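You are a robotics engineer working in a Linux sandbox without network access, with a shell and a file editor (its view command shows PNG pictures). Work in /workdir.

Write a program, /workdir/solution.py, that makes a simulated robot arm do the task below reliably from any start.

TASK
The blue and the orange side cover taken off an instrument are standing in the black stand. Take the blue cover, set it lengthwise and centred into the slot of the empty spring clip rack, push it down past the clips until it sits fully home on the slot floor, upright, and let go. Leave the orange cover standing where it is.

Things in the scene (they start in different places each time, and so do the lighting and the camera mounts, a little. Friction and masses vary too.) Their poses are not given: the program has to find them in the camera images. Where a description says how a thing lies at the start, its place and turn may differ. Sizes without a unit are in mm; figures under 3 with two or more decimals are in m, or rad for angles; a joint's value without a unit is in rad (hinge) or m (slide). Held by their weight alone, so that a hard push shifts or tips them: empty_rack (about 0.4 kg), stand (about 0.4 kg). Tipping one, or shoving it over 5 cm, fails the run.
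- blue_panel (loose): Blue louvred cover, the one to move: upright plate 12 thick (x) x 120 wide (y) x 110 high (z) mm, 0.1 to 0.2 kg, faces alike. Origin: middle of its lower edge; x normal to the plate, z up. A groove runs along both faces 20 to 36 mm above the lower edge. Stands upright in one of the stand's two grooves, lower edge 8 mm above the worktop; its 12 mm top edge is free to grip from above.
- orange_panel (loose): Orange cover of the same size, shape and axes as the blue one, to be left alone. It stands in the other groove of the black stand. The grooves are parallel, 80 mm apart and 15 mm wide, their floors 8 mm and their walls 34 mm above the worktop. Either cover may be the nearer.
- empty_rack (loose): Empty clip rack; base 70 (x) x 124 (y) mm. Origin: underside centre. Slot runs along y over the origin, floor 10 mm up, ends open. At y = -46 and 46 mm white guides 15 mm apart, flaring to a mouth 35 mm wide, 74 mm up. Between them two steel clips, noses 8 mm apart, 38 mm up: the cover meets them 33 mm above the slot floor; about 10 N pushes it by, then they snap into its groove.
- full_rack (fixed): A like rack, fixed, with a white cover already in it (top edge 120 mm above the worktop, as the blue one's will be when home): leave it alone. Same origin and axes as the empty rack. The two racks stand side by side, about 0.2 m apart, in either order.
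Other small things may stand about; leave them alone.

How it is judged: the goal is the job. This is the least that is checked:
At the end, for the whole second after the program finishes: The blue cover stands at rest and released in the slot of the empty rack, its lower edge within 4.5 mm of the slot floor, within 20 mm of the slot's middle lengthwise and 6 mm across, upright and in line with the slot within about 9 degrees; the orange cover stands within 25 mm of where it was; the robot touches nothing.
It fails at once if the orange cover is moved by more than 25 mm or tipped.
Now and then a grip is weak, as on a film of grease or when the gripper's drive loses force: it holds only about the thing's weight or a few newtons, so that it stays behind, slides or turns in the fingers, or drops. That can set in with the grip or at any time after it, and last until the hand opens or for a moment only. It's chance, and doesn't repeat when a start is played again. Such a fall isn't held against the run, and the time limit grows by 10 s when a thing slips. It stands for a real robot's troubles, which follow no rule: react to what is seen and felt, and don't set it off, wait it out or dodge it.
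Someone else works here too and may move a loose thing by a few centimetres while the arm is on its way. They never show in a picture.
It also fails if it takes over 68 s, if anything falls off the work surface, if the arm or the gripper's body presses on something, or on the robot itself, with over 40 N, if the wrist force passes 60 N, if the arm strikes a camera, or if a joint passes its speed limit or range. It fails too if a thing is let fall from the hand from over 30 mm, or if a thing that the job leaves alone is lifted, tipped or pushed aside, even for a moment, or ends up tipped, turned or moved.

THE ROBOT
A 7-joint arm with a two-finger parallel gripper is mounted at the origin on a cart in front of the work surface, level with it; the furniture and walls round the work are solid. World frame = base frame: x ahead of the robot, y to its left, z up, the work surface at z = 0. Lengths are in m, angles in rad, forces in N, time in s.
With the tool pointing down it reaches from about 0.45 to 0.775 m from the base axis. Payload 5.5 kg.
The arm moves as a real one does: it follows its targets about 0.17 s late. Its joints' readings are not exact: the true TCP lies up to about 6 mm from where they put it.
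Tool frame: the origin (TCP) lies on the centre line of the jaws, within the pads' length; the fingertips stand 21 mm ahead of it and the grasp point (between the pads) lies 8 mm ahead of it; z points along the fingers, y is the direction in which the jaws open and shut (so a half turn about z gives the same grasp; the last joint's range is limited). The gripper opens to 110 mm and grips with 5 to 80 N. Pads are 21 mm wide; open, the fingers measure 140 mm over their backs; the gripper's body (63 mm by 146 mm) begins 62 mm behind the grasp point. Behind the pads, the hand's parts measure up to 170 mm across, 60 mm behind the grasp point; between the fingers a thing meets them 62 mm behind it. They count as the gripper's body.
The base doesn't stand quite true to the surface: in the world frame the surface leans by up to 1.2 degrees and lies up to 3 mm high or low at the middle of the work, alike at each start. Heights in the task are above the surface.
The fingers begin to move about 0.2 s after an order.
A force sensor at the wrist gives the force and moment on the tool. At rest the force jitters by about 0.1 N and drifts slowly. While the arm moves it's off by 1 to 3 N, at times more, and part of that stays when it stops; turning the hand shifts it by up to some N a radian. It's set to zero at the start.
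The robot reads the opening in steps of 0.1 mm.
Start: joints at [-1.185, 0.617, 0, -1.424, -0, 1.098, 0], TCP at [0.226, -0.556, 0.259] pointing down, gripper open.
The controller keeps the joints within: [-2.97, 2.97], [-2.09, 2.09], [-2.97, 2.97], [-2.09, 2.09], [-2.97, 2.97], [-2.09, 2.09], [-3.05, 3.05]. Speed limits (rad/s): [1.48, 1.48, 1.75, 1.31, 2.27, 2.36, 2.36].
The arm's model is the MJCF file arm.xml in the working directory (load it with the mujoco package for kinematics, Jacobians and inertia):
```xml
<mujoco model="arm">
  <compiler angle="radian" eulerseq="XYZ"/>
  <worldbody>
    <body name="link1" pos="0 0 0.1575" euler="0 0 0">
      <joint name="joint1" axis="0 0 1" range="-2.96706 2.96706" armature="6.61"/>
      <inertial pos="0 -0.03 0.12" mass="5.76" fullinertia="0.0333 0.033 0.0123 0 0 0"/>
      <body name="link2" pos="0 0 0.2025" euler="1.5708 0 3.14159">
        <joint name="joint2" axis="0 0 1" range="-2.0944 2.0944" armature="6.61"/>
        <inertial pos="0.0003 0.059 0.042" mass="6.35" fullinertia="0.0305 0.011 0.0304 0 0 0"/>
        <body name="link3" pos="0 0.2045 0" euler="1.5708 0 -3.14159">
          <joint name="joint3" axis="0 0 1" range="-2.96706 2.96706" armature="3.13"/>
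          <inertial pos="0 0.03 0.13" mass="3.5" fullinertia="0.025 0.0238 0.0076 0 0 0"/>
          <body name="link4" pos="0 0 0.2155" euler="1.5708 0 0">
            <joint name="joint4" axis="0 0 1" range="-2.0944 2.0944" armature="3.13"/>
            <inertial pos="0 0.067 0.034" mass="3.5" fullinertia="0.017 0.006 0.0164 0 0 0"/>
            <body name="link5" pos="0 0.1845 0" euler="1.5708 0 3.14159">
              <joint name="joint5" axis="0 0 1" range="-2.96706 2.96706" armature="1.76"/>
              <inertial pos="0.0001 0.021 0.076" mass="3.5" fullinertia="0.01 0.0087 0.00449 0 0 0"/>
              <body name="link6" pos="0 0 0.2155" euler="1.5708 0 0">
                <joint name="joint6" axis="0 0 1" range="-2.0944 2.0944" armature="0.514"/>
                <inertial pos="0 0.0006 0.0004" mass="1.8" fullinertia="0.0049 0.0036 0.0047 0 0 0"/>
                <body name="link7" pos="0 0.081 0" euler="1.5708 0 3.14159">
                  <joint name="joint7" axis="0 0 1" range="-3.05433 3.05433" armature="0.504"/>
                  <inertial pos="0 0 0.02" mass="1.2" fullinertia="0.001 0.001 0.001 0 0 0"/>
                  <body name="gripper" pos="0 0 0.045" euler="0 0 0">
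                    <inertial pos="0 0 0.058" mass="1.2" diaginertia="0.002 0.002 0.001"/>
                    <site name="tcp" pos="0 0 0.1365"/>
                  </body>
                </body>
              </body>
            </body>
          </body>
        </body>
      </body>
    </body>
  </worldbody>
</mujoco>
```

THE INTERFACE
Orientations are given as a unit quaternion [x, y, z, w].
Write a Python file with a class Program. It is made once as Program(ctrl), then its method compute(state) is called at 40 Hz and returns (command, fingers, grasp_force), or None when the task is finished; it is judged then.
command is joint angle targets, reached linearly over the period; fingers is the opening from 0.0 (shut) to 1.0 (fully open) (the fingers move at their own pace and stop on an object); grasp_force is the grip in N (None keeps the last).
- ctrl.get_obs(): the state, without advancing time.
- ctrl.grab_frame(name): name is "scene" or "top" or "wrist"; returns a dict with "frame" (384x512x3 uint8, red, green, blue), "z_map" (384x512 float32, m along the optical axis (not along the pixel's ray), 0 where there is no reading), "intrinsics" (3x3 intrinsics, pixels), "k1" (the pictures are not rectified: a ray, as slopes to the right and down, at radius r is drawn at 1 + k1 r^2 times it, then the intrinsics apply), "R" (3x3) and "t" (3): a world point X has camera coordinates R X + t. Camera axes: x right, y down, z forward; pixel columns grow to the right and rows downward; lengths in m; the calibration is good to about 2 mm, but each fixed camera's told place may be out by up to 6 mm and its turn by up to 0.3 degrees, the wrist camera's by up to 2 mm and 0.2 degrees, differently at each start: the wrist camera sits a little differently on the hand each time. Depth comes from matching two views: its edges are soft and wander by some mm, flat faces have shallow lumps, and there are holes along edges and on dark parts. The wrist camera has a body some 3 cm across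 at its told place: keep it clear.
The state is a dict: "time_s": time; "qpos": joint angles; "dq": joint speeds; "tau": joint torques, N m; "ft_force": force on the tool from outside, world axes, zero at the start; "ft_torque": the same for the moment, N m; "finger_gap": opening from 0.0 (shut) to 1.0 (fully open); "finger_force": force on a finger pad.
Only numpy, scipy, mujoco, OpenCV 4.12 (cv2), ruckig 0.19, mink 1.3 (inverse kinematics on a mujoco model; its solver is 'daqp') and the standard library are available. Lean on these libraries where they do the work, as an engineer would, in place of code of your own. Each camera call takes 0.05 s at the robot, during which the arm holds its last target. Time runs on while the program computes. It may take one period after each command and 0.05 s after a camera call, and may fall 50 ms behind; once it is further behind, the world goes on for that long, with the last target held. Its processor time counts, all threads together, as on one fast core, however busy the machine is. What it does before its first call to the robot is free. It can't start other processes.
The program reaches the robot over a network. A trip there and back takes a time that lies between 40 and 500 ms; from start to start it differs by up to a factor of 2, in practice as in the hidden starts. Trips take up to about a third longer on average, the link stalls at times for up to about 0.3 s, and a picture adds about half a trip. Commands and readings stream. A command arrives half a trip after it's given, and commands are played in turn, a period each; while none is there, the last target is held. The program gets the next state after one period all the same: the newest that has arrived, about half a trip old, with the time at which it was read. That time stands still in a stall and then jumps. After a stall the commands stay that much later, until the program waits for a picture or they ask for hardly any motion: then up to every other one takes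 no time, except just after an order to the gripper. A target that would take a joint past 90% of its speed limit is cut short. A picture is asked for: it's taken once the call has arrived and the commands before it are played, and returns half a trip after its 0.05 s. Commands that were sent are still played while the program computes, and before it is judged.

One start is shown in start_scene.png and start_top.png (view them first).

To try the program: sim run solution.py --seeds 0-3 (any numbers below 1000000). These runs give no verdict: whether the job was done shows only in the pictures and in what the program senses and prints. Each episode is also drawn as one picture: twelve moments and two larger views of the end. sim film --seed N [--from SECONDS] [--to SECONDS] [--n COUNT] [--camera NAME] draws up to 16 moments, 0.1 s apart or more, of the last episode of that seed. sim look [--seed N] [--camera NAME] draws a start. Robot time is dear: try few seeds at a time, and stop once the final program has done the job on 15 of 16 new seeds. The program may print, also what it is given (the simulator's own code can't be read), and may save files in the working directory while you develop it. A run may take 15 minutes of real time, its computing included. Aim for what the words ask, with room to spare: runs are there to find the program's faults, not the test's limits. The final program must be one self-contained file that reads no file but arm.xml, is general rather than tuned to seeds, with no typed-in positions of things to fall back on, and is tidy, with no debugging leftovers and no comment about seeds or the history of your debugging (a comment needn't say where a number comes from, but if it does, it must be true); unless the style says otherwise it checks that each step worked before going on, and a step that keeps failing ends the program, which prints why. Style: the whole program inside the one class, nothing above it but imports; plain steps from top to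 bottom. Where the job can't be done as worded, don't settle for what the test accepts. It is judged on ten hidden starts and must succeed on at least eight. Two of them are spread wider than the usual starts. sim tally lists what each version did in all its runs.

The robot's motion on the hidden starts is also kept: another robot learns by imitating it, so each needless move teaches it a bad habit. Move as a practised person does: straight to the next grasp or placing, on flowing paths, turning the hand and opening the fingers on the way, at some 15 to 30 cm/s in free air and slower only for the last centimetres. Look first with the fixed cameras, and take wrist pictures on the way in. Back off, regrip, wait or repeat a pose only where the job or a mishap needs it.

View /workdir/start_scene.png

View /workdir/start_top.png

```bash
cd /workdir; ls -la; sim --help; sim run --help; sim look --help; sim film --help; nproc; python -V
```

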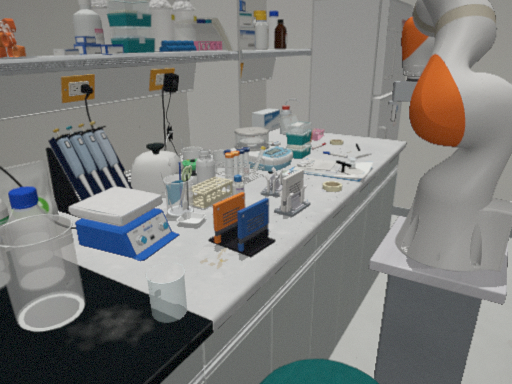

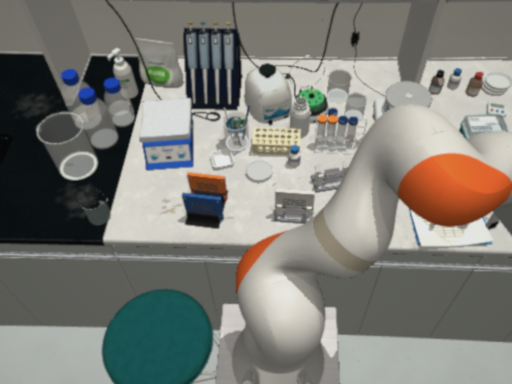

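```text
total 552
drwxr-xr-x  3 agent agent   4096 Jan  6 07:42 .
drwxr-xr-x 23 root  root    4096 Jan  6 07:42 ..
-rw-r--r--  1 agent agent   2241 Jan  1  1970 arm.xml
drwxr-xr-x  2 agent agent   4096 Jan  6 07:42 pics
-rw-r--r--  1 agent agent 329304 Jan  1  1970 start_scene.png
-rw-r--r--  1 agent agent 214779 Jan  1  1970 start_top.png
usage: sim [-h] {run,look,film,tally} ...

positional arguments:
  {run,look,film,tally}

options:
  -h, --help            show this help message and exit
usage: sim run [-h] [--seeds SEEDS] [--film] program

positional arguments:
  program

options:
  -h, --help     show this help message and exit
  --seeds SEEDS
  --film
usage: sim look [-h] [--seed SEED] [--camera CAMERA]

options:
  -h, --help       show this help message and exit
  --seed SEED
  --camera CAMERA
usage: sim film [-h] [--seed SEED] [--from START] [--to STOP] [--n N]
                [--camera CAMERA]

options:
  -h, --help       show this help message and exit
  --seed SEED
  --from START
  --to STOP
  --n N
  --camera CAMERA
4
Python 3.13.15
```

```bash
cd /workdir; ls pics; for s in 0 1 2 3; do sim look --seed $s; done; sim look --seed 0 --camera wrist; sim tally; ls pics; cat arm.xml | head -5
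```

```text
picture: /workdir/pics/look_1.png
picture: /workdir/pics/look_2.png
picture: /workdir/pics/look_3.png
picture: /workdir/pics/look_4.png
picture: /workdir/pics/look_5.png
no runs yet
look_1.png
look_2.png
look_3.png
look_4.png
look_5.png
<mujoco model="arm">
  <compiler angle="radian" eulerseq="XYZ"/>
  <worldbody>
    <body name="link1" pos="0 0 0.1575" euler="0 0 0">
      <joint name="joint1" axis="0 0 1" range="-2.96706 2.96706" armature="6.61"/>
```

View /workdir/pics/look_1.png

View /workdir/pics/look_2.png

View /workdir/pics/look_5.png

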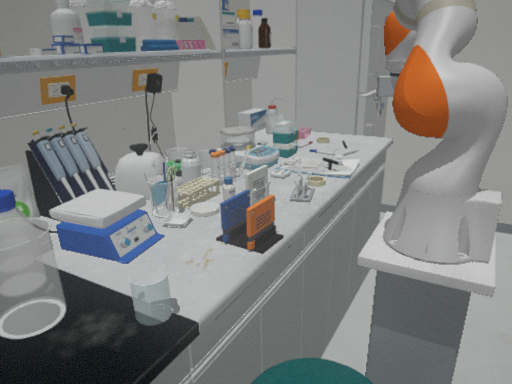

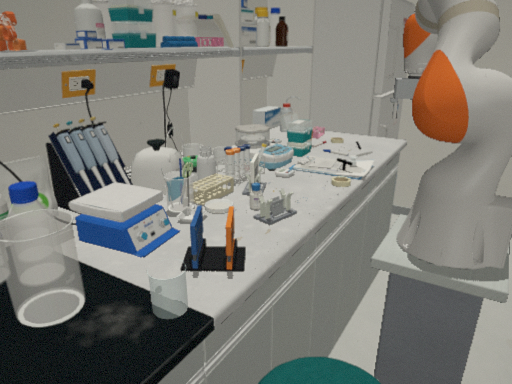

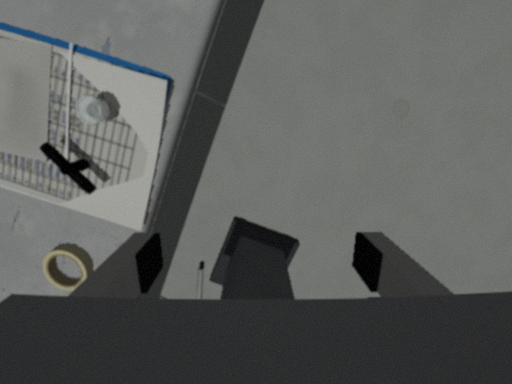

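```bash
cd /workdir; mkdir -p data; cat > grab.py <<'E'
import pickle,time,os
class Program:
    def __init__(s,c): s.c=c
    def compute(s,st):
        d={n:s.c.grab_frame(n) for n in ("top","scene","wrist")}
        d['st']=st
        print(st, s.c.get_obs()['time_s'])
        n=len(os.listdir('data'))
        pickle.dump(d,open(f'data/start_{n:02d}_{os.getpid()}.pkl','wb'))
        return None
E
sim run grab.py --seeds 0-11 | cut -c1-600; ls -l data
```

```text
seed 0: ran (2.34 s)
  peaks (forces smoothed over 0.04 s; joint_speed as a share of its limit): {'wrist_N': 0.04, 'joint_speed': 0.0}
  printed:
    {'time_s': 0.0, 'qpos': array([-1.18500118e+00,  6.17299358e-01,  2.30615179e-06, -1.42439929e+00,
           -4.88531950e-08,  1.09829821e+00,  2.29204400e-06]), 'dq': array([-0.00406436, -0.00093422, -0.00280577,  0.00085269,  0.00175698,
            0.00604164,  0.00034305]), 'tau': array([ 1.39329998e-01, -6.07485978e+01, -4.70134896e-01,  2.44256129e+01,
           -6.24890022e-01,  6.07711555e-02,  4.11197135e-03]), 'ft_force': array([0., 0., 0.]), 'ft_torque': array([-0.0020536 , -0.00132834, -0.00308894]), 'finger_force': 0.0, 'finger_gap': 0.9995294117647058} 0.95
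seed 1: ran (2.32 s)
  peaks (forces smoothed over 0.04 s; joint_speed as a share of its limit): {'wrist_N': 0.04, 'joint_speed': 0.0}
  printed:
    {'time_s': 0.0, 'qpos': array([-1.18499973e+00,  6.17300695e-01,  2.72217352e-07, -1.42440074e+00,
            3.63140261e-07,  1.09830207e+00, -5.90683717e-07]), 'dq': array([-0.00351985,  0.00044864,  0.00429845,  0.004074  ,  0.00222439,
            0.0032152 ,  0.00140985]), 'tau': array([ 1.39932934e-01, -6.07441113e+01, -4.67978111e-01,  2.44309535e+01,
           -6.20893577e-01,  6.24942546e-02,  4.04172610e-03]), 'ft_force': array([0., 0., 0.]), 'ft_torque': array([ 0.00304819, -0.00697413,  0.00206337]), 'finger_force': 0.0, 'finger_gap': 0.9995294117647058} 0.925
seed 2: ran (2.39 s)
  peaks (forces smoothed over 0.04 s; joint_speed as a share of its limit): {'wrist_N': 0.04, 'joint_speed': 0.0}
  printed:
    {'time_s': 0.0, 'qpos': array([-1.18499776e+00,  6.17300745e-01,  1.21023168e-06, -1.42439942e+00,
           -1.22361547e-06,  1.09830324e+00,  3.81284172e-07]), 'dq': array([ 0.00198048,  0.00193433,  0.00250958, -0.00186195,  0.00176472,
            0.00131523,  0.00025882]), 'tau': array([ 1.39249061e-01, -6.07482294e+01, -4.74683418e-01,  2.44255640e+01,
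           -6.23660920e-01,  6.10756424e-02, -7.40799601e-04]), 'ft_force': array([0., 0., 0.]), 'ft_torque': array([ 0.00076768,  0.00400502, -0.00218128]), 'finger_force': 0.0, 'finger_gap': 0.9995294117647058} 0.95
seed 3: ran (2.64 s)
  peaks (forces smoothed over 0.04 s; joint_speed as a share of its limit): {'wrist_N': 0.04, 'joint_speed': 0.0}
  printed:
    {'time_s': 0.0, 'qpos': array([-1.18499918e+00,  6.17300482e-01, -2.46456857e-07, -1.42439959e+00,
            2.32605567e-06,  1.09830130e+00,  8.41174120e-07]), 'dq': array([ 3.67924915e-05,  2.66922944e-03, -4.56761489e-04, -9.94973351e-04,
           -3.93064274e-05, -1.87690768e-03, -2.26773200e-04]), 'tau': array([ 1.43803945e-01, -6.07463135e+01, -4.72341108e-01,  2.44214668e+01,
           -6.23777559e-01,  6.36796723e-02,  4.97806083e-03]), 'ft_force': array([0., 0., 0.]), 'ft_torque': array([-0.00202871, -0.00282027, -0.00431268]), 'finger_force': 0.0, 'finger_gap': 0.9995294117647058} 1.2167
seed 4: ran (2.78 s)
  peaks (forces smoothed over 0.04 s; joint_speed as a share of its limit): {'wrist_N': 0.04, 'joint_speed': 0.0}
  printed:
    {'time_s': 0.0, 'qpos': array([-1.18499938e+00,  6.17300756e-01,  7.98391025e-07, -1.42439842e+00,
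            6.67371738e-07,  1.09830120e+00, -2.32373913e-06]), 'dq': array([-0.00141733, -0.00104563, -0.00143141,  0.00173088,  0.00138882,
           -0.00035716, -0.00023643]), 'tau': array([ 1.40859090e-01, -6.07518603e+01, -4.73980591e-01,  2.44263867e+01,
           -6.25818486e-01,  6.69819210e-02, -1.82763392e-03]), 'ft_force': array([0., 0., 0.]), 'ft_torque': array([ 0.00801044, -0.00575343,  0.0086023 ]), 'finger_force': 0.0, 'finger_gap': 0.9995294117647058} 1.275
seed 5: ran (3.03 s)
  peaks (forces smoothed over 0.04 s; joint_speed as a share of its limit): {'wrist_N': 0.04, 'joint_speed': 0.0}
  printed:
    {'time_s': 0.0, 'qpos': array([-1.18499907e+00,  6.17299210e-01,  4.19163202e-07, -1.42440181e+00,
            9.44427026e-07,  1.09829937e+00, -2.76547031e-06]), 'dq': array([-0.00216712, -0.00269282,  0.0014104 ,  0.00079464,  0.00160202,
           -0.00430761, -0.00239534]), 'tau': array([ 1.42730364e-01, -6.07529499e+01, -4.69868718e-01,  2.44194017e+01,
           -6.26628071e-01,  5.99614476e-02,  5.94281091e-03]), 'ft_force': array([0., 0., 0.]), 'ft_torque': array([-0.00067697,  0.00181205,  0.00290473]), 'finger_force': 0.0, 'finger_gap': 0.9995294117647058} 1.5667
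seed 6: ran (2.26 s)
  peaks (forces smoothed over 0.04 s; joint_speed as a share of its limit): {'wrist_N': 0.04, 'joint_speed': 0.0}
  printed:
    {'time_s': 0.0, 'qpos': array([-1.18500132e+00,  6.17298970e-01,  3.66484938e-07, -1.42440021e+00,
           -1.70830252e-06,  1.09830299e+00, -2.42055274e-07]), 'dq': array([-9.52538568e-05, -1.33713520e-03, -9.10183778e-04,  2.00631113e-03,
            7.18573394e-04, -5.84652970e-04,  1.16205550e-04]), 'tau': array([ 1.44663791e-01, -6.07443438e+01, -4.69943430e-01,  2.44264177e+01,
           -6.28610505e-01,  6.33753207e-02,  9.09396173e-04]), 'ft_force': array([0., 0., 0.]), 'ft_torque': array([0.00352414, 0.00128247, 0.00163452]), 'finger_force': 0.0, 'finger_gap': 0.9995294117647058} 0.8667
seed 7: ran (2.64 s)
  peaks (forces smoothed over 0.04 s; joint_speed as a share of its limit): {'wrist_N': 0.04, 'joint_speed': 0.0}
  printed:
    {'time_s': 0.0, 'qpos': array([-1.18500078e+00,  6.17300806e-01,  5.57340190e-08, -1.42440237e+00,
            6.79128767e-07,  1.09829984e+00, -3.18716918e-07]), 'dq': array([-0.00017217,  0.00093478,  0.00333382, -0.00128135,  0.00133285,
            0.00184551, -0.00163084]), 'tau': array([ 1.48535684e-01, -6.07513403e+01, -4.77405037e-01,  2.44305695e+01,
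           -6.26148353e-01,  5.59477984e-02,  4.44171361e-03]), 'ft_force': array([0., 0., 0.]), 'ft_torque': array([-0.00430183,  0.00288087,  0.00780446]), 'finger_force': 0.0, 'finger_gap': 0.9995294117647058} 1.2083
seed 8: ran (2.39 s)
  peaks (forces smoothed over 0.04 s; joint_speed as a share of its limit): {'wrist_N': 0.04, 'joint_speed': 0.0}
  printed:
    {'time_s': 0.0, 'qpos': array([-1.18499963e+00,  6.17299803e-01, -2.23308802e-06, -1.42439860e+00,
            1.67853466e-06,  1.09830344e+00,  1.08824487e-06]), 'dq': array([-0.00019204,  0.00065251,  0.00034675,  0.00175335,  0.00100888,
           -0.00231804, -0.00342464]), 'tau': array([ 1.48412363e-01, -6.07523631e+01, -4.73185927e-01,  2.44209646e+01,
           -6.22792726e-01,  6.14881364e-02,  2.22060871e-04]), 'ft_force': array([0., 0., 0.]), 'ft_torque': array([-0.00088117,  0.00473944, -0.00504051]), 'finger_force': 0.0, 'finger_gap': 0.9995294117647058} 0.9917
seed 9: ran (2.44 s)
  peaks (forces smoothed over 0.04 s; joint_speed as a share of its limit): {'wrist_N': 0.04, 'joint_speed': 0.0}
  printed:
    {'time_s': 0.0, 'qpos': array([-1.18499788e+00,  6.17298638e-01,  2.68734748e-06, -1.42439682e+00,
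           -1.63549133e-06,  1.09830227e+00,  3.05784511e-07]), 'dq': array([-1.45466079e-03,  3.70273299e-04,  9.03697475e-04, -9.12179281e-04,
           -3.15613658e-05,  8.20153559e-04,  3.39067015e-04]), 'tau': array([ 1.37213772e-01, -6.07522186e+01, -4.66435815e-01,  2.44266578e+01,
           -6.26940563e-01,  5.81205692e-02, -2.30925278e-03]), 'ft_force': array([0., 0., 0.]), 'ft_torque': array([ 0.00167546,  0.00495294, -0.00028822]), 'finger_force': 0.0, 'finger_gap': 0.9995294117647058} 1.025
seed 10: ran (2.58 s)
  peaks (forces smoothed over 0.04 s; joint_speed as a share of its limit): {'wrist_N': 0.04, 'joint_speed': 0.0}
  printed:
    {'time_s': 0.0, 'qpos': array([-1.18499974e+00,  6.17302212e-01,  3.99524708e-07, -1.42439853e+00,
            1.08498584e-06,  1.09830009e+00, -1.24629017e-06]), 'dq': array([ 1.92415281e-03, -6.41769769e-04,  1.19464934e-03,  1.03029296e-03,
            3.19224265e-05, -1.24361006e-03, -1.84298888e-03]), 'tau': array([ 1.44495951e-01, -6.07430117e+01, -4.71595029e-01,  2.44212499e+01,
           -6.21601981e-01,  6.29087535e-02, -2.31382345e-03]), 'ft_force': array([0., 0., 0.]), 'ft_torque': array([ 0.00490593, -0.00499177,  0.00399914]), 'finger_force': 0.0, 'finger_gap': 0.9995294117647058} 1.15
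seed 11: ran (2.74 s)
  peaks (forces smoothed over 0.04 s; joint_speed as a share of its limit): {'wrist_N': 0.04, 'joint_speed': 0.0}
  printed:
    {'time_s': 0.0, 'qpos': array([-1.18499796e+00,  6.17300200e-01, -1.65351322e-06, -1.42440328e+00,
            1.12108860e-06,  1.09830329e+00, -2.01385032e-07]), 'dq': array([-3.66346933e-03, -2.51340120e-03, -2.75916103e-04,  1.59058547e-05,
           -1.72326260e-04, -1.35631594e-03, -3.15103712e-03]), 'tau': array([ 1.47996264e-01, -6.07466109e+01, -4.80343121e-01,  2.44285217e+01,
           -6.29748082e-01,  5.57464293e-02,  2.13186278e-03]), 'ft_force': array([0., 0., 0.]), 'ft_torque': array([ 0.0009727 , -0.00730059, -0.00498145]), 'finger_force': 0.0, 'finger_gap': 0.9995294117647058} 1.3
12 run
total 48432
-rw-r--r-- 1 agent agent 4130635 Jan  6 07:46 start_00_991.pkl
-rw-r--r-- 1 agent agent 4130635 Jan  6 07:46 start_01_988.pkl
-rw-r--r-- 1 agent agent 4130635 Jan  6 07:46 start_02_992.pkl
-rw-r--r-- 1 agent agent 4130635 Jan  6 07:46 start_03_994.pkl
-rw-r--r-- 1 agent agent 4130635 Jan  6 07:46 start_04_1027.pkl
-rw-r--r-- 1 agent agent 4130635 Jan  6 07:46 start_05_1021.pkl
-rw-r--r-- 1 agent agent 4130635 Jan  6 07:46 start_06_1024.pkl
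-rw-r--r-- 1 agent agent 4130635 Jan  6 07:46 start_07_1030.pkl
-rw-r--r-- 1 agent agent 4130635 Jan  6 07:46 start_08_1059.pkl
-rw-r--r-- 1 agent agent 4130635 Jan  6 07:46 start_09_1053.pkl
-rw-r--r-- 1 agent agent 4130635 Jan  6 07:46 start_10_1056.pkl
-rw-r--r-- 1 agent agent 4130635 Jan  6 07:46 start_11_1062.pkl
```

```bash
cd /workdir; cat > util.py <<'E'
import pickle,glob,numpy as np,cv2
np.set_printoptions(precision=4,suppress=True,linewidth=160)
def starts(): return [pickle.load(open(f,'rb')) for f in sorted(glob.glob('data/start_*'))]
def cloud(f):
    K=f['intrinsics'];v,u=np.mgrid[:384,:512]
    xd=(u-K[0,2])/K[0,0];yd=(v-K[1,2])/K[1,1];x,y=xd,yd
    for _ in range(8):
        s=1+f['k1']*(x*x+y*y);x,y=xd/s,yd/s
    z=f['z_map'];P=np.stack([x*z,y*z,z],-1)
    return (P-f['t'])@f['R'],z>0
def hmap(z,lo,hi,ok):
    im=cv2.applyColorMap((np.clip((z-lo)/(hi-lo),0,1)*255).astype(np.uint8),cv2.COLORMAP_TURBO);im[~ok]=0;return im
E
python - <<'E'
from util import *
D=starts()
for n in("top","scene","wrist"):
    f=D[0][n];print(n,f['intrinsics'],f['k1'],-f['R'].T@f['t'],f['R'],sep='\n')
ims=[cv2.resize(d['top']['frame'][120:260,150:400,::-1],None,fx=2,fy=2,interpolation=cv2.INTER_CUBIC) for d in D]
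cv2.imwrite('pics/a.png',np.vstack([np.hstack(ims[i:i+3]) for i in range(0,12,3)]))
ims=[]
for d in D:
    P,ok=cloud(d['top']);ims.append(cv2.resize(hmap(P[...,2],-.02,.14,ok)[120:260,150:400],None,fx=2,fy=2,interpolation=0))
cv2.imwrite('pics/b.png',np.vstack([np.hstack(ims[i:i+3]) for i in range(0,12,3)]))
ims=[cv2.resize(d['scene']['frame'][140:280,150:400,::-1],None,fx=2,fy=2,interpolation=cv2.INTER_CUBIC) for d in D]
cv2.imwrite('pics/c.png',np.vstack([np.hstack(ims[i:i+3]) for i in range(0,12,3)]))
E
```

View /workdir/pics/a.png

View /workdir/pics/b.png

View /workdir/pics/c.png

```text
top
[[500.3112   0.     262.3105]
 [  0.     500.3112 190.3002]
 [  0.       0.       1.    ]]
0.07465091925644192
[-0.4597  0.0491  1.2925]
[[ 0.0408 -0.999   0.0155]
 [-0.7801 -0.0415 -0.6242]
 [ 0.6243  0.0134 -0.7811]]
scene
[[397.4692   0.     252.3169]
 [  0.     397.4692 201.7086]
 [  0.       0.       1.    ]]
-0.024338796123253643
[-0.0675  1.0367  0.4775]
[[-0.8698 -0.493  -0.0201]
 [-0.1613  0.3226 -0.9327]
 [ 0.4663 -0.808  -0.3601]]
wrist
[[265.1795   0.     251.6836]
 [  0.     265.1795 196.9279]
 [  0.       0.       1.    ]]
-0.06219298506142043
[ 0.2532 -0.6186  0.3749]
[[-0.9266 -0.3761 -0.0007]
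 [-0.3629  0.8934  0.265 ]
 [-0.099   0.2458 -0.9643]]
```

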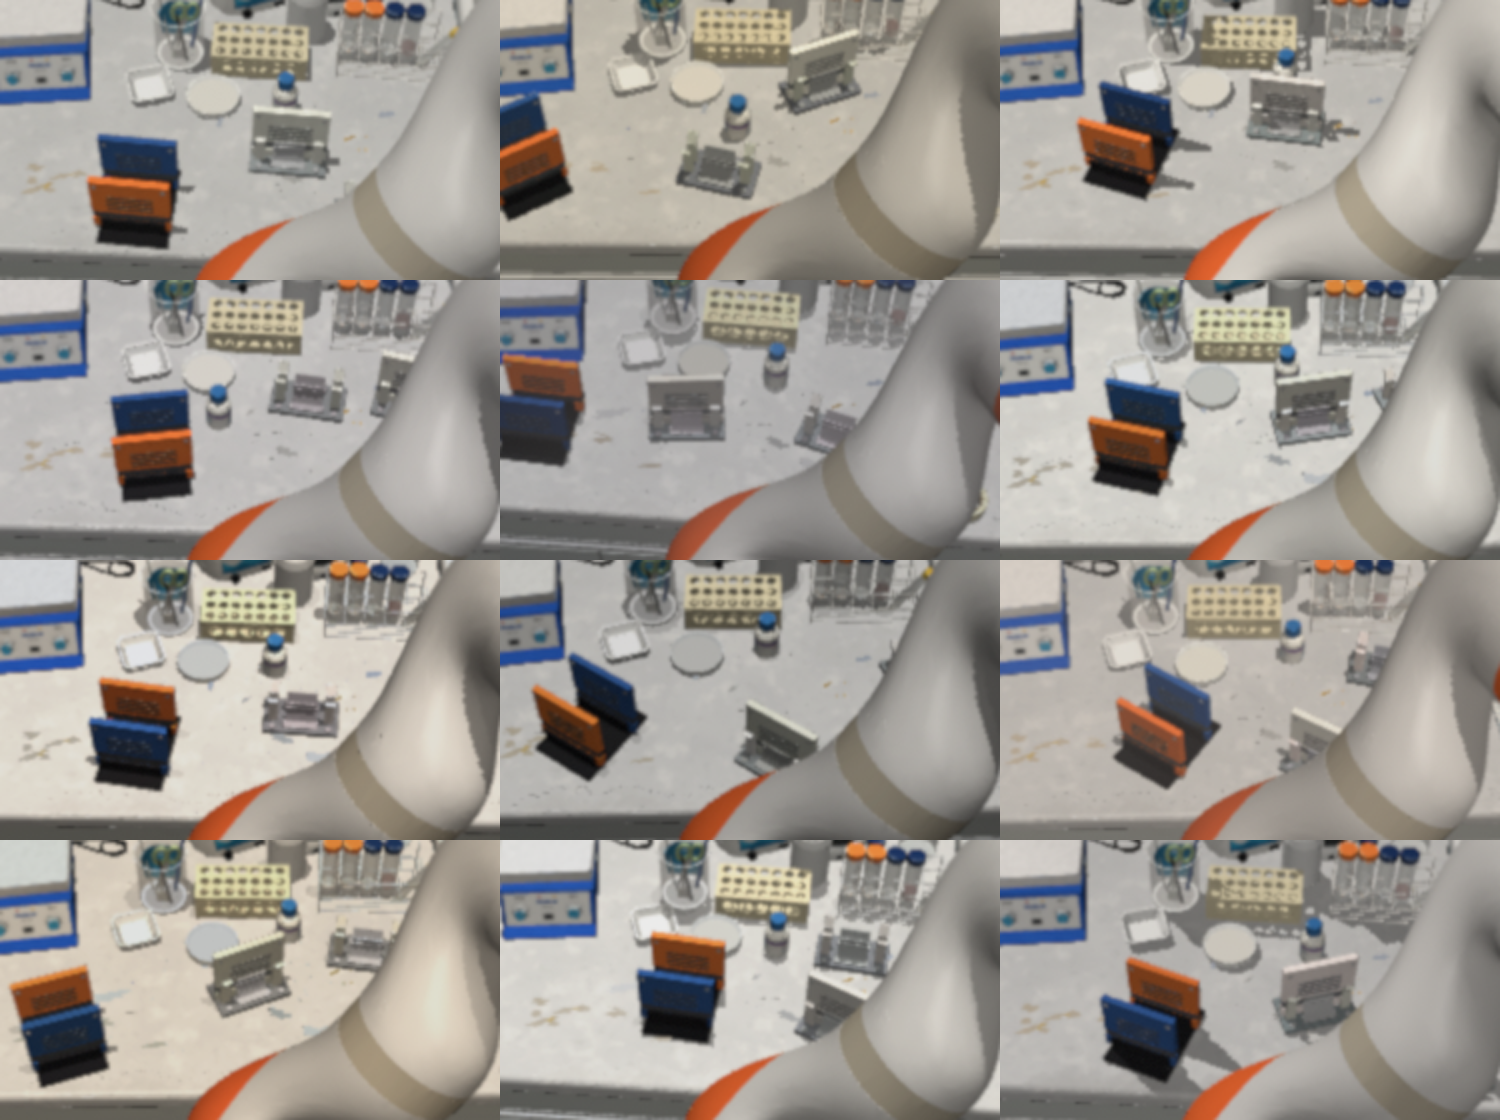

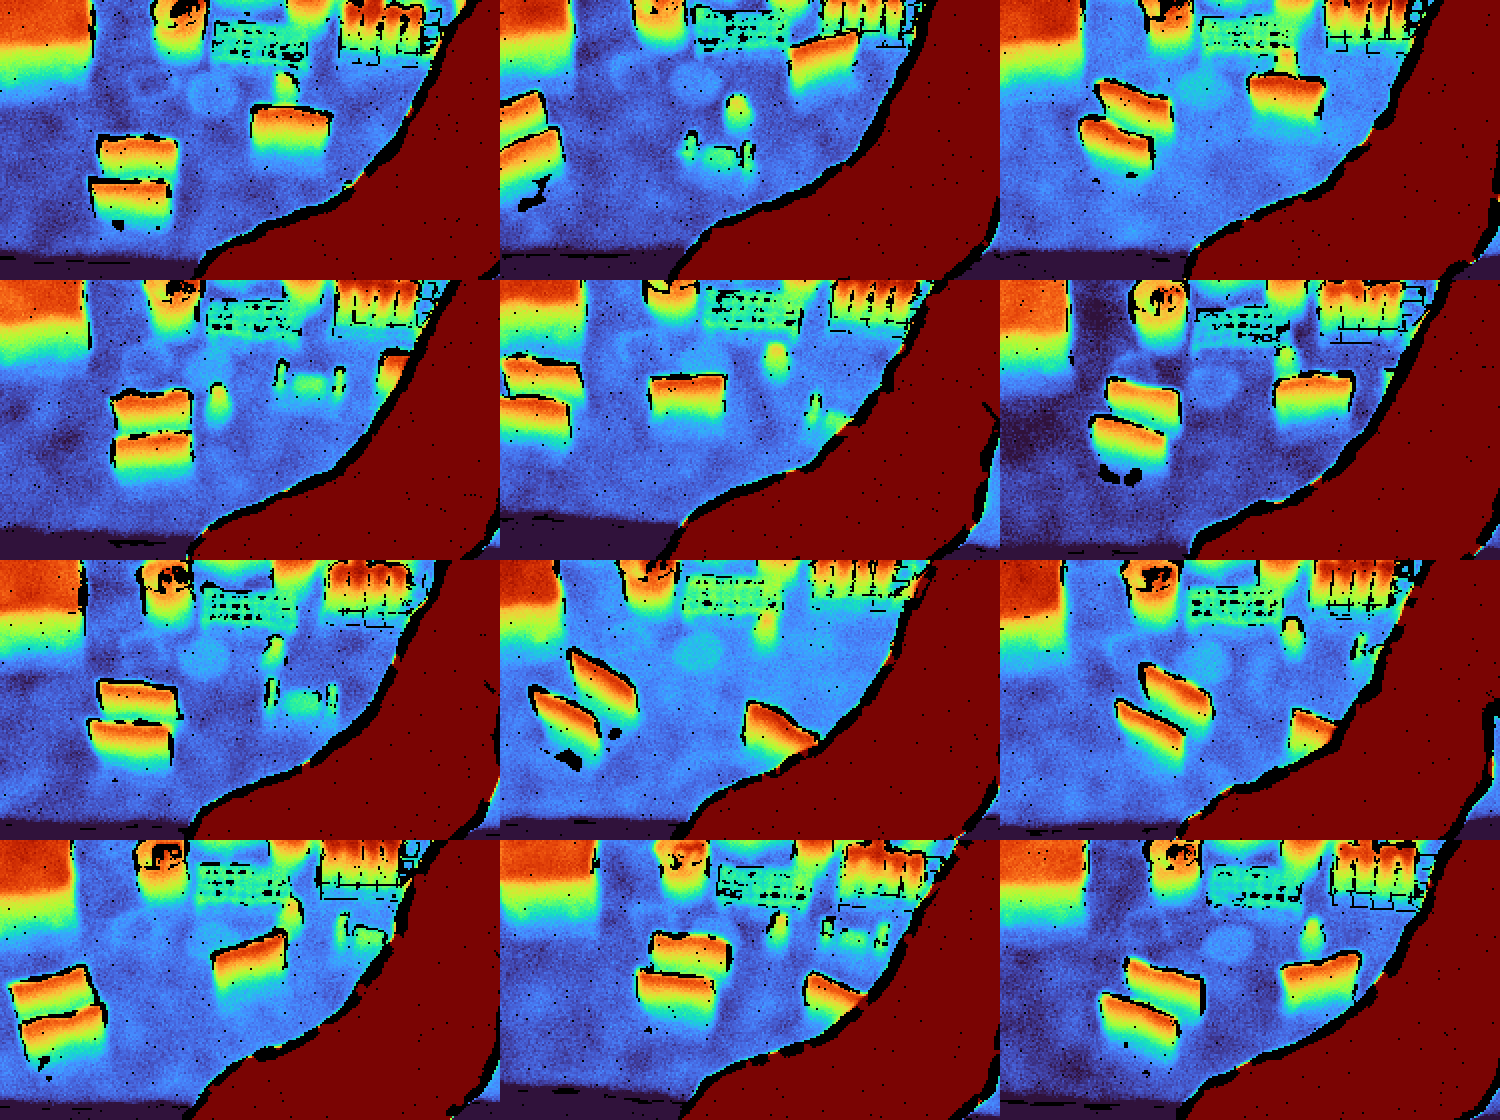

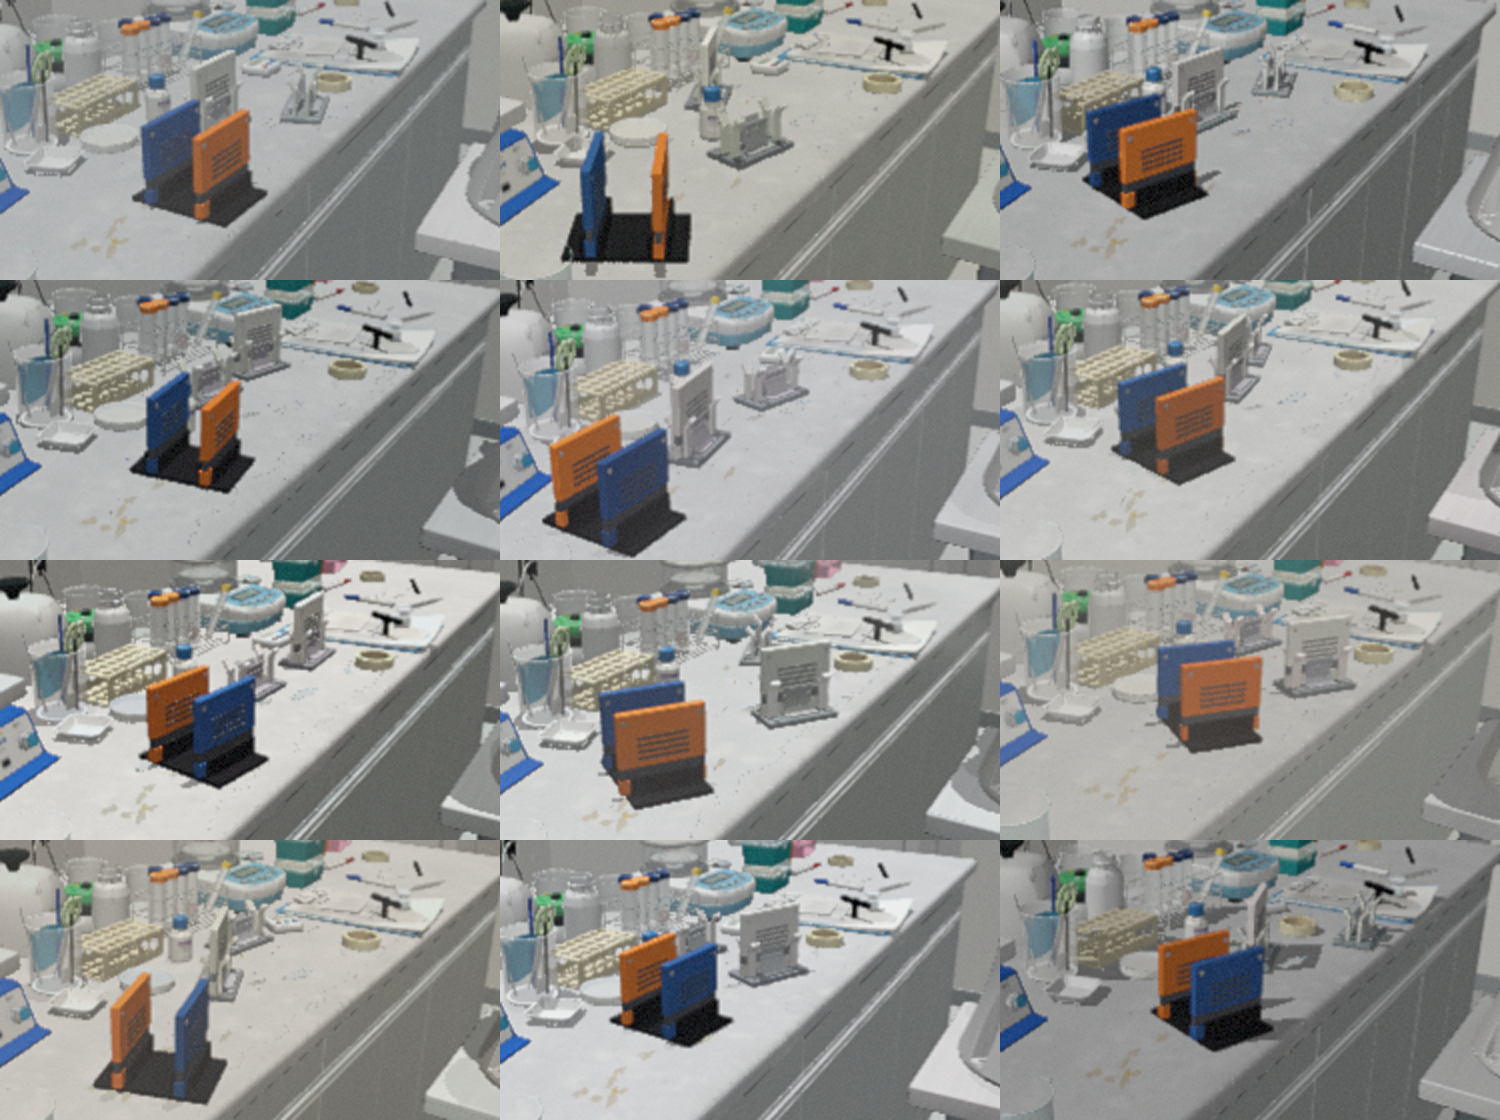

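```bash
cd /workdir; cat >> util.py <<'E'
def ortho(fs,res=.003,x0=.35,x1=1.0,y0=-.45,y1=.55,zmax=.25):
    H=np.full((int((x1-x0)/res),int((y1-y0)/res)),-1.);C=np.zeros(H.shape+(3,),np.uint8)
    for f in fs:
        P,ok=cloud(f);c=f['frame'][ok];P=P[ok]
        i=((x1-P[:,0])/res).astype(int);j=((y1-P[:,1])/res).astype(int)
        m=(i>=0)&(i<H.shape[0])&(j>=0)&(j<H.shape[1])&(P[:,2]<zmax)
        i,j,z,c=i[m],j[m],P[m,2],c[m];o=np.argsort(z);i,j,z,c=i[o],j[o],z[o],c[o]
        m=z>H[i,j];H[i[m],j[m]]=z[m];C[i[m],j[m]]=c[m,::-1]
    return hmap(H,-.02,.16,H>-1),C
E
python - <<'E'
from util import *
D=starts()
ims=[np.hstack(ortho([d['top'],d['scene']])) for d in D[:8]]
cv2.imwrite('pics/a.png',np.vstack([np.hstack(ims[i:i+2]) for i in range(0,8,2)]))
import mujoco
m=mujoco.MjModel.from_xml_path('arm.xml');d=mujoco.MjData(m)
for s in D:
    d.qpos[:]=s['st']['qpos'];mujoco.mj_forward(m,d);R=d.site_xmat[0].reshape(3,3);p=d.site_xpos[0];f=s['wrist']
    print(R.T@(-f['R'].T@f['t']-p),(f['R']@R).ravel(),f['intrinsics'][0,0],f['k1'])
print(R)
for s in D:
    P,ok=cloud(s['top']);hsv=cv2.cvtColor(s['top']['frame'],cv2.COLOR_RGB2HSV)
    for lo,hi in((100,125),(5,20)):
        m=ok&(hsv[...,0]>lo)&(hsv[...,0]<hi)&(hsv[...,1]>90)&(P[...,2]>.05)&(P[...,2]<.14)
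        n,l,st,_=cv2.connectedComponentsWithStats(m.astype(np.uint8))
        for k in range(1,n):
            if st[k,4]>150:
                q=P[l==k];w,v=np.linalg.eigh(np.cov(q[:,:2].T));print(lo,st[k,4],q.mean(0),np.sqrt(w*12),np.degrees(np.arctan(v[1,0]/v[0,0])).round(),np.median(hsv[l==k],0))
    print()
E
```

View /workdir/pics/a.png

```text
[-0.0686  0.0019 -0.1163] [ 0.0002 -1.      0.0007  0.9638 -0.     -0.2665  0.2665  0.0007  0.9638] 265.1795263291979 -0.06219298506142043
[-0.0686  0.0019 -0.1163] [ 0.0002 -1.      0.0007  0.9638 -0.     -0.2665  0.2665  0.0007  0.9638] 265.1795263291979 -0.06219298506142043
[-0.0686  0.0019 -0.1162] [ 0.0002 -1.      0.0007  0.9638 -0.     -0.2665  0.2665  0.0007  0.9638] 265.1795263291979 -0.06219298506142043
[-0.0686  0.0019 -0.1163] [ 0.0002 -1.      0.0007  0.9638 -0.     -0.2665  0.2665  0.0007  0.9638] 265.1795263291979 -0.06219298506142043
[-0.0686  0.0019 -0.1163] [ 0.0002 -1.      0.0007  0.9638 -0.     -0.2665  0.2665  0.0007  0.9638] 265.1795263291979 -0.06219298506142043
[-0.0686  0.0019 -0.1163] [ 0.0002 -1.      0.0007  0.9638 -0.     -0.2665  0.2665  0.0007  0.9638] 265.1795263291979 -0.06219298506142043
[-0.0686  0.0019 -0.1163] [ 0.0002 -1.      0.0007  0.9638 -0.     -0.2665  0.2665  0.0007  0.9638] 265.1795263291979 -0.06219298506142043
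[-0.0686  0.0019 -0.1163] [ 0.0002 -1.      0.0007  0.9638 -0.     -0.2665  0.2665  0.0007  0.9638] 265.1795263291979 -0.06219298506142043
[-0.0686  0.0019 -0.1163] [ 0.0002 -1.      0.0007  0.9638 -0.     -0.2665  0.2665  0.0007  0.9638] 265.1795263291979 -0.06219298506142043
[-0.0686  0.0019 -0.1162] [ 0.0002 -1.      0.0007  0.9638 -0.     -0.2665  0.2665  0.0007  0.9638] 265.1795263291979 -0.06219298506142043
[-0.0686  0.0019 -0.1162] [ 0.0002 -1.      0.0007  0.9638 -0.     -0.2665  0.2665  0.0007  0.9638] 265.1795263291979 -0.06219298506142043
[-0.0686  0.0019 -0.1163] [ 0.0002 -1.      0.0007  0.9638 -0.     -0.2665  0.2665  0.0007  0.9638] 265.1795263291979 -0.06219298506142043
[[-0.3763  0.9265  0.0006]
 [ 0.9265  0.3763 -0.0015]
 [-0.0016  0.     -1.    ]]
100 269 [0.6933 0.3809 0.0741] [0.0154 0.1741] 7.0 [110. 176. 148.]
100 519 [0.4743 0.2013 0.0833] [0.0254 0.1101] 2.0 [108. 159.  78.]
5 505 [0.3963 0.2012 0.0822] [0.0374 0.1064] 0.0 [ 11. 193. 127.]

100 258 [0.6819 0.393  0.073 ] [0.0167 0.1688] 9.0 [109.  174.5 140. ]
100 531 [0.5051 0.3954 0.0833] [0.0265 0.1128] 29.0 [107. 153.  70.]
5 157 [ 0.7745 -0.1438  0.109 ] [0.0635 0.0756] -66.0 [ 11. 183. 202.]
5 588 [0.4348 0.3548 0.0837] [0.0301 0.1107] 34.0 [ 11. 195. 120.]

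100 268 [0.6901 0.3873 0.08  ] [0.0242 0.1757] 10.0 [110. 174. 147.]
100 478 [0.5548 0.2018 0.0896] [0.0239 0.1194] -25.0 [109.  155.5  66. ]
5 500 [0.4833 0.231  0.0885] [0.0312 0.1132] -22.0 [ 11. 192. 135.]

100 281 [0.688  0.3785 0.0721] [0.0284 0.1743] 10.0 [110. 175. 152.]
100 515 [0.5099 0.1767 0.086 ] [0.0297 0.1095] 9.0 [109. 159.  73.]
5 570 [0.4355 0.1692 0.0829] [0.0453 0.1116] 8.0 [ 11. 192. 120.]

100 254 [0.6898 0.3864 0.0733] [0.0228 0.171 ] 8.0 [112.  152.  135.5]
100 234 [0.4668 0.3683 0.0977] [0.0384 0.1161] -2.0 [111.  107.5  79.5]
5 503 [0.5387 0.3503 0.0848] [0.0314 0.1169] -3.0 [  9. 148. 115.]

100 244 [0.6848 0.382  0.066 ] [0.03   0.1542] 8.0 [110. 184. 155.]
100 455 [0.5491 0.1734 0.0783] [0.0342 0.114 ] -17.0 [107. 165.  71.]
5 474 [0.4721 0.1932 0.0792] [0.0277 0.1113] -17.0 [ 11.  192.5 109. ]

100 254 [0.6832 0.3832 0.073 ] [0.0139 0.169 ] 4.0 [110. 183. 156.]
100 543 [0.428  0.1986 0.085 ] [0.0376 0.1152] -8.0 [109. 164.  60.]
5 153 [ 0.7693 -0.1519  0.1164] [0.0547 0.0837] -63.0 [ 14. 174. 199.]
5 490 [0.5056 0.1937 0.0835] [0.0318 0.1151] -7.0 [ 10. 191.  98.]

100 156 [0.9933 0.3217 0.087 ] [0.0235 0.0454] -88.0 [112. 164.  28.]
100 302 [0.6845 0.3867 0.0824] [0.0236 0.1722] 7.0 [110. 184. 134.]
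100 460 [0.5193 0.229  0.09  ] [0.0144 0.121 ] -38.0 [108. 161.  50.]
5 438 [0.4574 0.2783 0.0885] [0.0232 0.1107] -34.0 [ 12. 193.  87.]

100 230 [0.6819 0.3876 0.0788] [0.0239 0.168 ] 9.0 [111.  144.5 154. ]
100 270 [0.514  0.1116 0.0978] [0.0281 0.1288] -39.0 [110. 100.  92.]
5 406 [0.4455 0.152  0.0868] [0.0228 0.1194] -34.0 [  9. 155. 132.]

100 254 [0.6856 0.3814 0.0753] [0.0212 0.1689] 9.0 [110. 179. 154.]
100 515 [0.4074 0.2938 0.0856] [0.0333 0.1165] 22.0 [107. 161.  61.]
5 160 [ 0.7736 -0.1521  0.1178] [0.0492 0.0659] -8.0 [ 14.  174.  200.5]
5 566 [0.4812 0.3202 0.0839] [0.0325 0.1157] 16.0 [ 11. 191. 125.]

100 270 [0.697  0.3818 0.0727] [0.0302 0.1707] 10.0 [110.  178.  156.5]
100 516 [0.4807 0.1479 0.0852] [0.0305 0.1169] 0.0 [108. 166.  67.]
5 151 [ 0.7866 -0.1498  0.1138] [0.055  0.0785] -57.0 [ 13. 177. 214.]
5 540 [0.5599 0.1345 0.0824] [0.025  0.1127] -5.0 [ 11. 186. 115.]

100 250 [0.6802 0.3883 0.0686] [0.0189 0.1644] 6.0 [110.  178.  138.5]
100 482 [0.41   0.1864 0.0838] [0.0206 0.1192] -20.0 [109. 165.  77.]
5 151 [ 0.773  -0.1455  0.1077] [0.0581 0.0725] -58.0 [ 11. 179. 185.]
5 481 [0.4858 0.1583 0.0814] [0.0315 0.1204] -22.0 [ 11. 193. 117.]
```

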